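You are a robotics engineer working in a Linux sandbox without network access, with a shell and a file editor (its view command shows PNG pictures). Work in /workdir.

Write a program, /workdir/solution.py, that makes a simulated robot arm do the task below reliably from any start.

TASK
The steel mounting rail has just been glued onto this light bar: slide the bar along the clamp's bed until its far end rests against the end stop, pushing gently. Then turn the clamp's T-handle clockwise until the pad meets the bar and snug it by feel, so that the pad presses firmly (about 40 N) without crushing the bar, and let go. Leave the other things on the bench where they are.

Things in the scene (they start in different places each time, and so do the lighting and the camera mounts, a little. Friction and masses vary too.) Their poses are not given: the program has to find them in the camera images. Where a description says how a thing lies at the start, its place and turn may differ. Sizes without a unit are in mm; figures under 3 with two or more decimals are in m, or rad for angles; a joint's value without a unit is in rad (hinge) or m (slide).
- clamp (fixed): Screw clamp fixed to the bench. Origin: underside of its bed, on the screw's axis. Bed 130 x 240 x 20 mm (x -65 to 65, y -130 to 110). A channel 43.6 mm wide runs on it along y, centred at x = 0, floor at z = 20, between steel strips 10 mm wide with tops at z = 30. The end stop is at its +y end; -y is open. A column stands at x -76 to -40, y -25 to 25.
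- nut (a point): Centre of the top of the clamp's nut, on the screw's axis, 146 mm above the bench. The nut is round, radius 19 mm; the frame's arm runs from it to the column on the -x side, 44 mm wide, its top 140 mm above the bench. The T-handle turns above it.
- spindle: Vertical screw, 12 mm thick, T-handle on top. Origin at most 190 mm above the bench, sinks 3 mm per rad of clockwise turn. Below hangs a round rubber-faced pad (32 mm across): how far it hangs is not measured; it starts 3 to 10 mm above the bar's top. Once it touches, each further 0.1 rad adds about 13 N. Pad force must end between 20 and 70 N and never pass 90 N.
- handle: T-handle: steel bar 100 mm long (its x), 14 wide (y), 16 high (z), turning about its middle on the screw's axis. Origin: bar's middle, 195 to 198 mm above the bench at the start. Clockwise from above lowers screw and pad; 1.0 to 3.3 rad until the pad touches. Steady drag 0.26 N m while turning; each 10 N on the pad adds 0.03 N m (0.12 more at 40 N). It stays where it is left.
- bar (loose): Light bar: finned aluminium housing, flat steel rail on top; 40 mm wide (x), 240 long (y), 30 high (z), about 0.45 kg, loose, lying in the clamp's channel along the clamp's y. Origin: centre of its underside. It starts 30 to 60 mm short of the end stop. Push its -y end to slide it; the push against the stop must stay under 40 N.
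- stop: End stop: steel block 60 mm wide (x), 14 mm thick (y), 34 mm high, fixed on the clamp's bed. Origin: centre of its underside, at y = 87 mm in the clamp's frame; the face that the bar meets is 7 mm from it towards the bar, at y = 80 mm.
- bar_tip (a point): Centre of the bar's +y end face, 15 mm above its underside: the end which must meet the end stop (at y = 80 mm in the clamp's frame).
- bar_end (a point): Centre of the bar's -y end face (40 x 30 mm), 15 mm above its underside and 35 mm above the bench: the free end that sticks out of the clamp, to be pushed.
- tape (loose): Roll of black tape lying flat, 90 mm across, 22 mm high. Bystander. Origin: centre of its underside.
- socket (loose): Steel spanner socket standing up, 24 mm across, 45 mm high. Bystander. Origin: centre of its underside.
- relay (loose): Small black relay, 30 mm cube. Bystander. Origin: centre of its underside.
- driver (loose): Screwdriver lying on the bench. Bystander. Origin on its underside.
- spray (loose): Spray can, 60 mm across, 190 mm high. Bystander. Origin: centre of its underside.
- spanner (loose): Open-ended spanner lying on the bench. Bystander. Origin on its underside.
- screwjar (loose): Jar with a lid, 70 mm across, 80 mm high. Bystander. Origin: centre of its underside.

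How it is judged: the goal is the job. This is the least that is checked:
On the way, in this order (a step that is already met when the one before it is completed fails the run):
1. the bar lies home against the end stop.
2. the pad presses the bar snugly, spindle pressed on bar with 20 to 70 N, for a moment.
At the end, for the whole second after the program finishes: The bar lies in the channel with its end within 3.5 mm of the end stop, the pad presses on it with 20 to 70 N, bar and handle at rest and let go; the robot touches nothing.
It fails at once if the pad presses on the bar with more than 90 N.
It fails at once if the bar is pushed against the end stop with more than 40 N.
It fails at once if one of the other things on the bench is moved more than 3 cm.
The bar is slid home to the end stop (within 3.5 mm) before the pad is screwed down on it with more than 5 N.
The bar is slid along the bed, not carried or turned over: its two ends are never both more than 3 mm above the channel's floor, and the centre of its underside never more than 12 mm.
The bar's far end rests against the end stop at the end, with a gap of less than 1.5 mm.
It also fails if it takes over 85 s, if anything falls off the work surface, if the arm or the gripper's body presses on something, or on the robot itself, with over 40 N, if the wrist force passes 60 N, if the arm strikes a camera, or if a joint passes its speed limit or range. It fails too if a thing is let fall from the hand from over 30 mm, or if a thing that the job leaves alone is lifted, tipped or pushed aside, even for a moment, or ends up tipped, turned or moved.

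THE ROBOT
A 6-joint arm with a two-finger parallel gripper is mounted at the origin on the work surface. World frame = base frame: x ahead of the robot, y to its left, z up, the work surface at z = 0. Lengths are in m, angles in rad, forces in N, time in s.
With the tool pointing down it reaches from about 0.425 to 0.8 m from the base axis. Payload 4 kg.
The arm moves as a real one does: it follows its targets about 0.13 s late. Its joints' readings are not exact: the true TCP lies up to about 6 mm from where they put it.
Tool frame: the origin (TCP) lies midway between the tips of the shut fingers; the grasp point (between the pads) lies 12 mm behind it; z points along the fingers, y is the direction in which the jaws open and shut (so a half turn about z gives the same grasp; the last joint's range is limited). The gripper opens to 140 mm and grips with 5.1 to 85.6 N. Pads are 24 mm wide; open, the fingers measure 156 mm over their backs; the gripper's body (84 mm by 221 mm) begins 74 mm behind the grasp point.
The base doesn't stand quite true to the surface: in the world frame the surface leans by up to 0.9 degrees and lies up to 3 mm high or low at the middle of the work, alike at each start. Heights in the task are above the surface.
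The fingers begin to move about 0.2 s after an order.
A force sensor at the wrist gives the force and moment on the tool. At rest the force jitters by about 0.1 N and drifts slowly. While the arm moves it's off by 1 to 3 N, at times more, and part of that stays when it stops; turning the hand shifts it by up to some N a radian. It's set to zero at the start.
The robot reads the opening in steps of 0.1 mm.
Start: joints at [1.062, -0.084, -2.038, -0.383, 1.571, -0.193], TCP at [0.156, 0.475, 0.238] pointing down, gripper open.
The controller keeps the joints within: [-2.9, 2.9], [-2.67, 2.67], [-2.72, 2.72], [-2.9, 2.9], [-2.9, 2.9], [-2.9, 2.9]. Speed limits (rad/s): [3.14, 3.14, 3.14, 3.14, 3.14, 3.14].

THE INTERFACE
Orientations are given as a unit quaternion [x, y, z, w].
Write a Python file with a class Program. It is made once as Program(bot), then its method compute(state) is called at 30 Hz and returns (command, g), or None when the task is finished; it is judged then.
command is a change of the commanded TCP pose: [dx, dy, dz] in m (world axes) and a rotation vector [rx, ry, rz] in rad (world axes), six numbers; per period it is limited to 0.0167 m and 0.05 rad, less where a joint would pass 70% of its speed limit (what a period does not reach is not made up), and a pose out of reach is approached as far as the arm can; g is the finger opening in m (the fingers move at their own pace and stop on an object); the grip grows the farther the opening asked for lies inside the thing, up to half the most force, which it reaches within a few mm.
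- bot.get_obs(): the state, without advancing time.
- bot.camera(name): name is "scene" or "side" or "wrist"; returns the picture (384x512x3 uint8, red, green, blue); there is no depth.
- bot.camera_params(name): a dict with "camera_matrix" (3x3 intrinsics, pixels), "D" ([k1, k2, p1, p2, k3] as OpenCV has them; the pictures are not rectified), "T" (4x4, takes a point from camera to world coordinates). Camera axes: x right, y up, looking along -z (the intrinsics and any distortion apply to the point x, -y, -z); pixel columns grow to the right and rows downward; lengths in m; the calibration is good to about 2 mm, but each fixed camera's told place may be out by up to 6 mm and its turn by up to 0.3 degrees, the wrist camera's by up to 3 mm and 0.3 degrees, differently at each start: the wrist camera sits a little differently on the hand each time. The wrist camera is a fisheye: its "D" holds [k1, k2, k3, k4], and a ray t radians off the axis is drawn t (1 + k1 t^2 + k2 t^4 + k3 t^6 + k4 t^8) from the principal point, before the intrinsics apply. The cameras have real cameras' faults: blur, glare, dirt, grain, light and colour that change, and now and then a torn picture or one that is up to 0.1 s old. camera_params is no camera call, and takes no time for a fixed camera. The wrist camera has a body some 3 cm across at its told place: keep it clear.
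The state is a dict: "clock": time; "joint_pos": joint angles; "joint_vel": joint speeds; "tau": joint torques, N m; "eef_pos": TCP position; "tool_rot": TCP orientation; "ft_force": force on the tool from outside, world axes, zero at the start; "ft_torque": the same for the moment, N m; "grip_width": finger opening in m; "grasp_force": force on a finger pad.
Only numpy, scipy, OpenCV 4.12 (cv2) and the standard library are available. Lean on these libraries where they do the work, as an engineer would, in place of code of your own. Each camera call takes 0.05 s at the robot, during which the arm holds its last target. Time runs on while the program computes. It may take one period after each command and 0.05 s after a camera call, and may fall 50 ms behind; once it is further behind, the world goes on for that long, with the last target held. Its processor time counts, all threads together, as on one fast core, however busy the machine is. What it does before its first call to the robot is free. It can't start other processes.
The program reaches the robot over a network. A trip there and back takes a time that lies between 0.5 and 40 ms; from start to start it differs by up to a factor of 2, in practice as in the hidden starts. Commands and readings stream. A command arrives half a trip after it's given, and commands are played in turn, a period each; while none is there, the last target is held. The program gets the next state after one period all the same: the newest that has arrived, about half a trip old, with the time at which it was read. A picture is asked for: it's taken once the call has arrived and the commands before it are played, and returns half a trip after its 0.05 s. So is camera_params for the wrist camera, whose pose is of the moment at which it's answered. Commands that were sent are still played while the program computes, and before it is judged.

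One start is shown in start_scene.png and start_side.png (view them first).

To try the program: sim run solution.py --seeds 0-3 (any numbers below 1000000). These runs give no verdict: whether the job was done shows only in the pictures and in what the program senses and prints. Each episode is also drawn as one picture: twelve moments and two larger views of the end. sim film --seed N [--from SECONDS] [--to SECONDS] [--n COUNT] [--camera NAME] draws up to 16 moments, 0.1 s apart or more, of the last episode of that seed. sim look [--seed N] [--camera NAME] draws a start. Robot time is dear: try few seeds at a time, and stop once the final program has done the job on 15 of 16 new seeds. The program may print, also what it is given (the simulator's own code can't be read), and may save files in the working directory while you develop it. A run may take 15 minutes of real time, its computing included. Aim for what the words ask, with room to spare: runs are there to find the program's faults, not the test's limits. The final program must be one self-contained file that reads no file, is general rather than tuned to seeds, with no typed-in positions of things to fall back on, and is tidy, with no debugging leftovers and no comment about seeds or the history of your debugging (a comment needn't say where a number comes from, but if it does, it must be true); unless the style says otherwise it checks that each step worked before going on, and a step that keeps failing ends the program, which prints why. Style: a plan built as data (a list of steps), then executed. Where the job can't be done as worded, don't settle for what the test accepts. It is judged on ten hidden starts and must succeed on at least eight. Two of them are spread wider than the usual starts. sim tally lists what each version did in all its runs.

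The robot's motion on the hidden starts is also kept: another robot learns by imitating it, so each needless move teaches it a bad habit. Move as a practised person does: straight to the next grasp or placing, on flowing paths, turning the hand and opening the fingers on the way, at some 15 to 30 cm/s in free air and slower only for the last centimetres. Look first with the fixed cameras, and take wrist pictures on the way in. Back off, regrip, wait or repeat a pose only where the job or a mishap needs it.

View /workdir/start_scene.png

View /workdir/start_side.png

```bash
cd /workdir; ls -la; sim --help; sim run --help; sim look --help; sim film --help; nproc; python3 -c "import cv2, scipy, numpy; print(cv2.__version__, scipy.__version__, numpy.__version__)"; pip list 2>/dev/null
```

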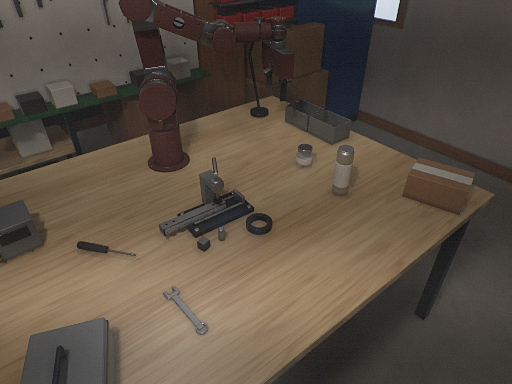

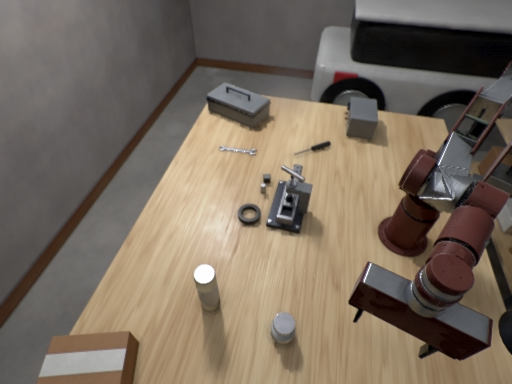

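```text
total 524
drwxr-xr-x  3 agent agent   4096 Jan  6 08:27 .
drwxr-xr-x 23 root  root    4096 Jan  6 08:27 ..
drwxr-xr-x  2 agent agent   4096 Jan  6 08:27 pics
-rw-r--r--  1 agent agent 298863 Jan  1  1970 start_scene.png
-rw-r--r--  1 agent agent 224133 Jan  1  1970 start_side.png
usage: sim [-h] {run,look,film,tally} ...

positional arguments:
  {run,look,film,tally}

options:
  -h, --help            show this help message and exit
usage: sim run [-h] [--seeds SEEDS] [--film] program

positional arguments:
  program

options:
  -h, --help     show this help message and exit
  --seeds SEEDS
  --film
usage: sim look [-h] [--seed SEED] [--camera CAMERA]

options:
  -h, --help       show this help message and exit
  --seed SEED
  --camera CAMERA
usage: sim film [-h] [--seed SEED] [--from START] [--to STOP] [--n N]
                [--camera CAMERA]

options:
  -h, --help       show this help message and exit
  --seed SEED
  --from START
  --to STOP
  --n N
  --camera CAMERA
4
4.12.0 1.16.1 2.3.5
```

```bash
cd /workdir; ls pics; sim look --seed 1; sim look --seed 2 --camera side; sim look --seed 2 --camera wrist; ls -la pics; sim tally
python3 -c "
import cv2,numpy as np
a=cv2.imread('start_scene.png')[140:270,140:290];b=cv2.imread('start_side.png')[135:265,210:360]
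cv2.imwrite('z.png',np.hstack([cv2.resize(x,None,fx=5,fy=5,interpolation=cv2.INTER_CUBIC) for x in (a,b)]))"
```

View /workdir/z.png

```text
picture: /workdir/pics/look_1.png
picture: /workdir/pics/look_2.png
picture: /workdir/pics/look_3.png
total 708
drwxr-xr-x 2 agent agent   4096 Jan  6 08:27 .
drwxr-xr-x 3 agent agent   4096 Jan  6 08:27 ..
-rw-r--r-- 1 agent agent 274424 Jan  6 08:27 look_1.png
-rw-r--r-- 1 agent agent 211354 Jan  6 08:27 look_2.png
-rw-r--r-- 1 agent agent 226508 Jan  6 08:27 look_3.png
no runs yet
```

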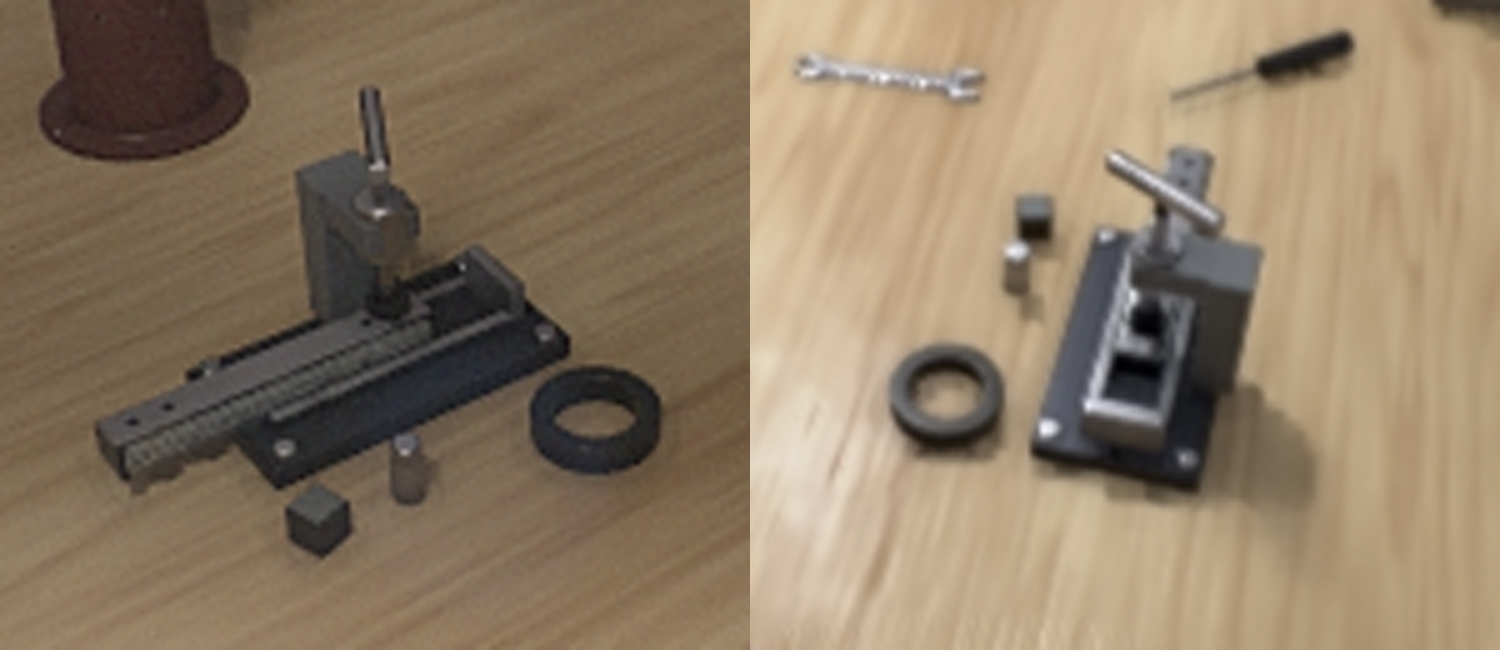

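View /workdir/pics/look_1.png

View /workdir/pics/look_2.png

View /workdir/pics/look_3.png

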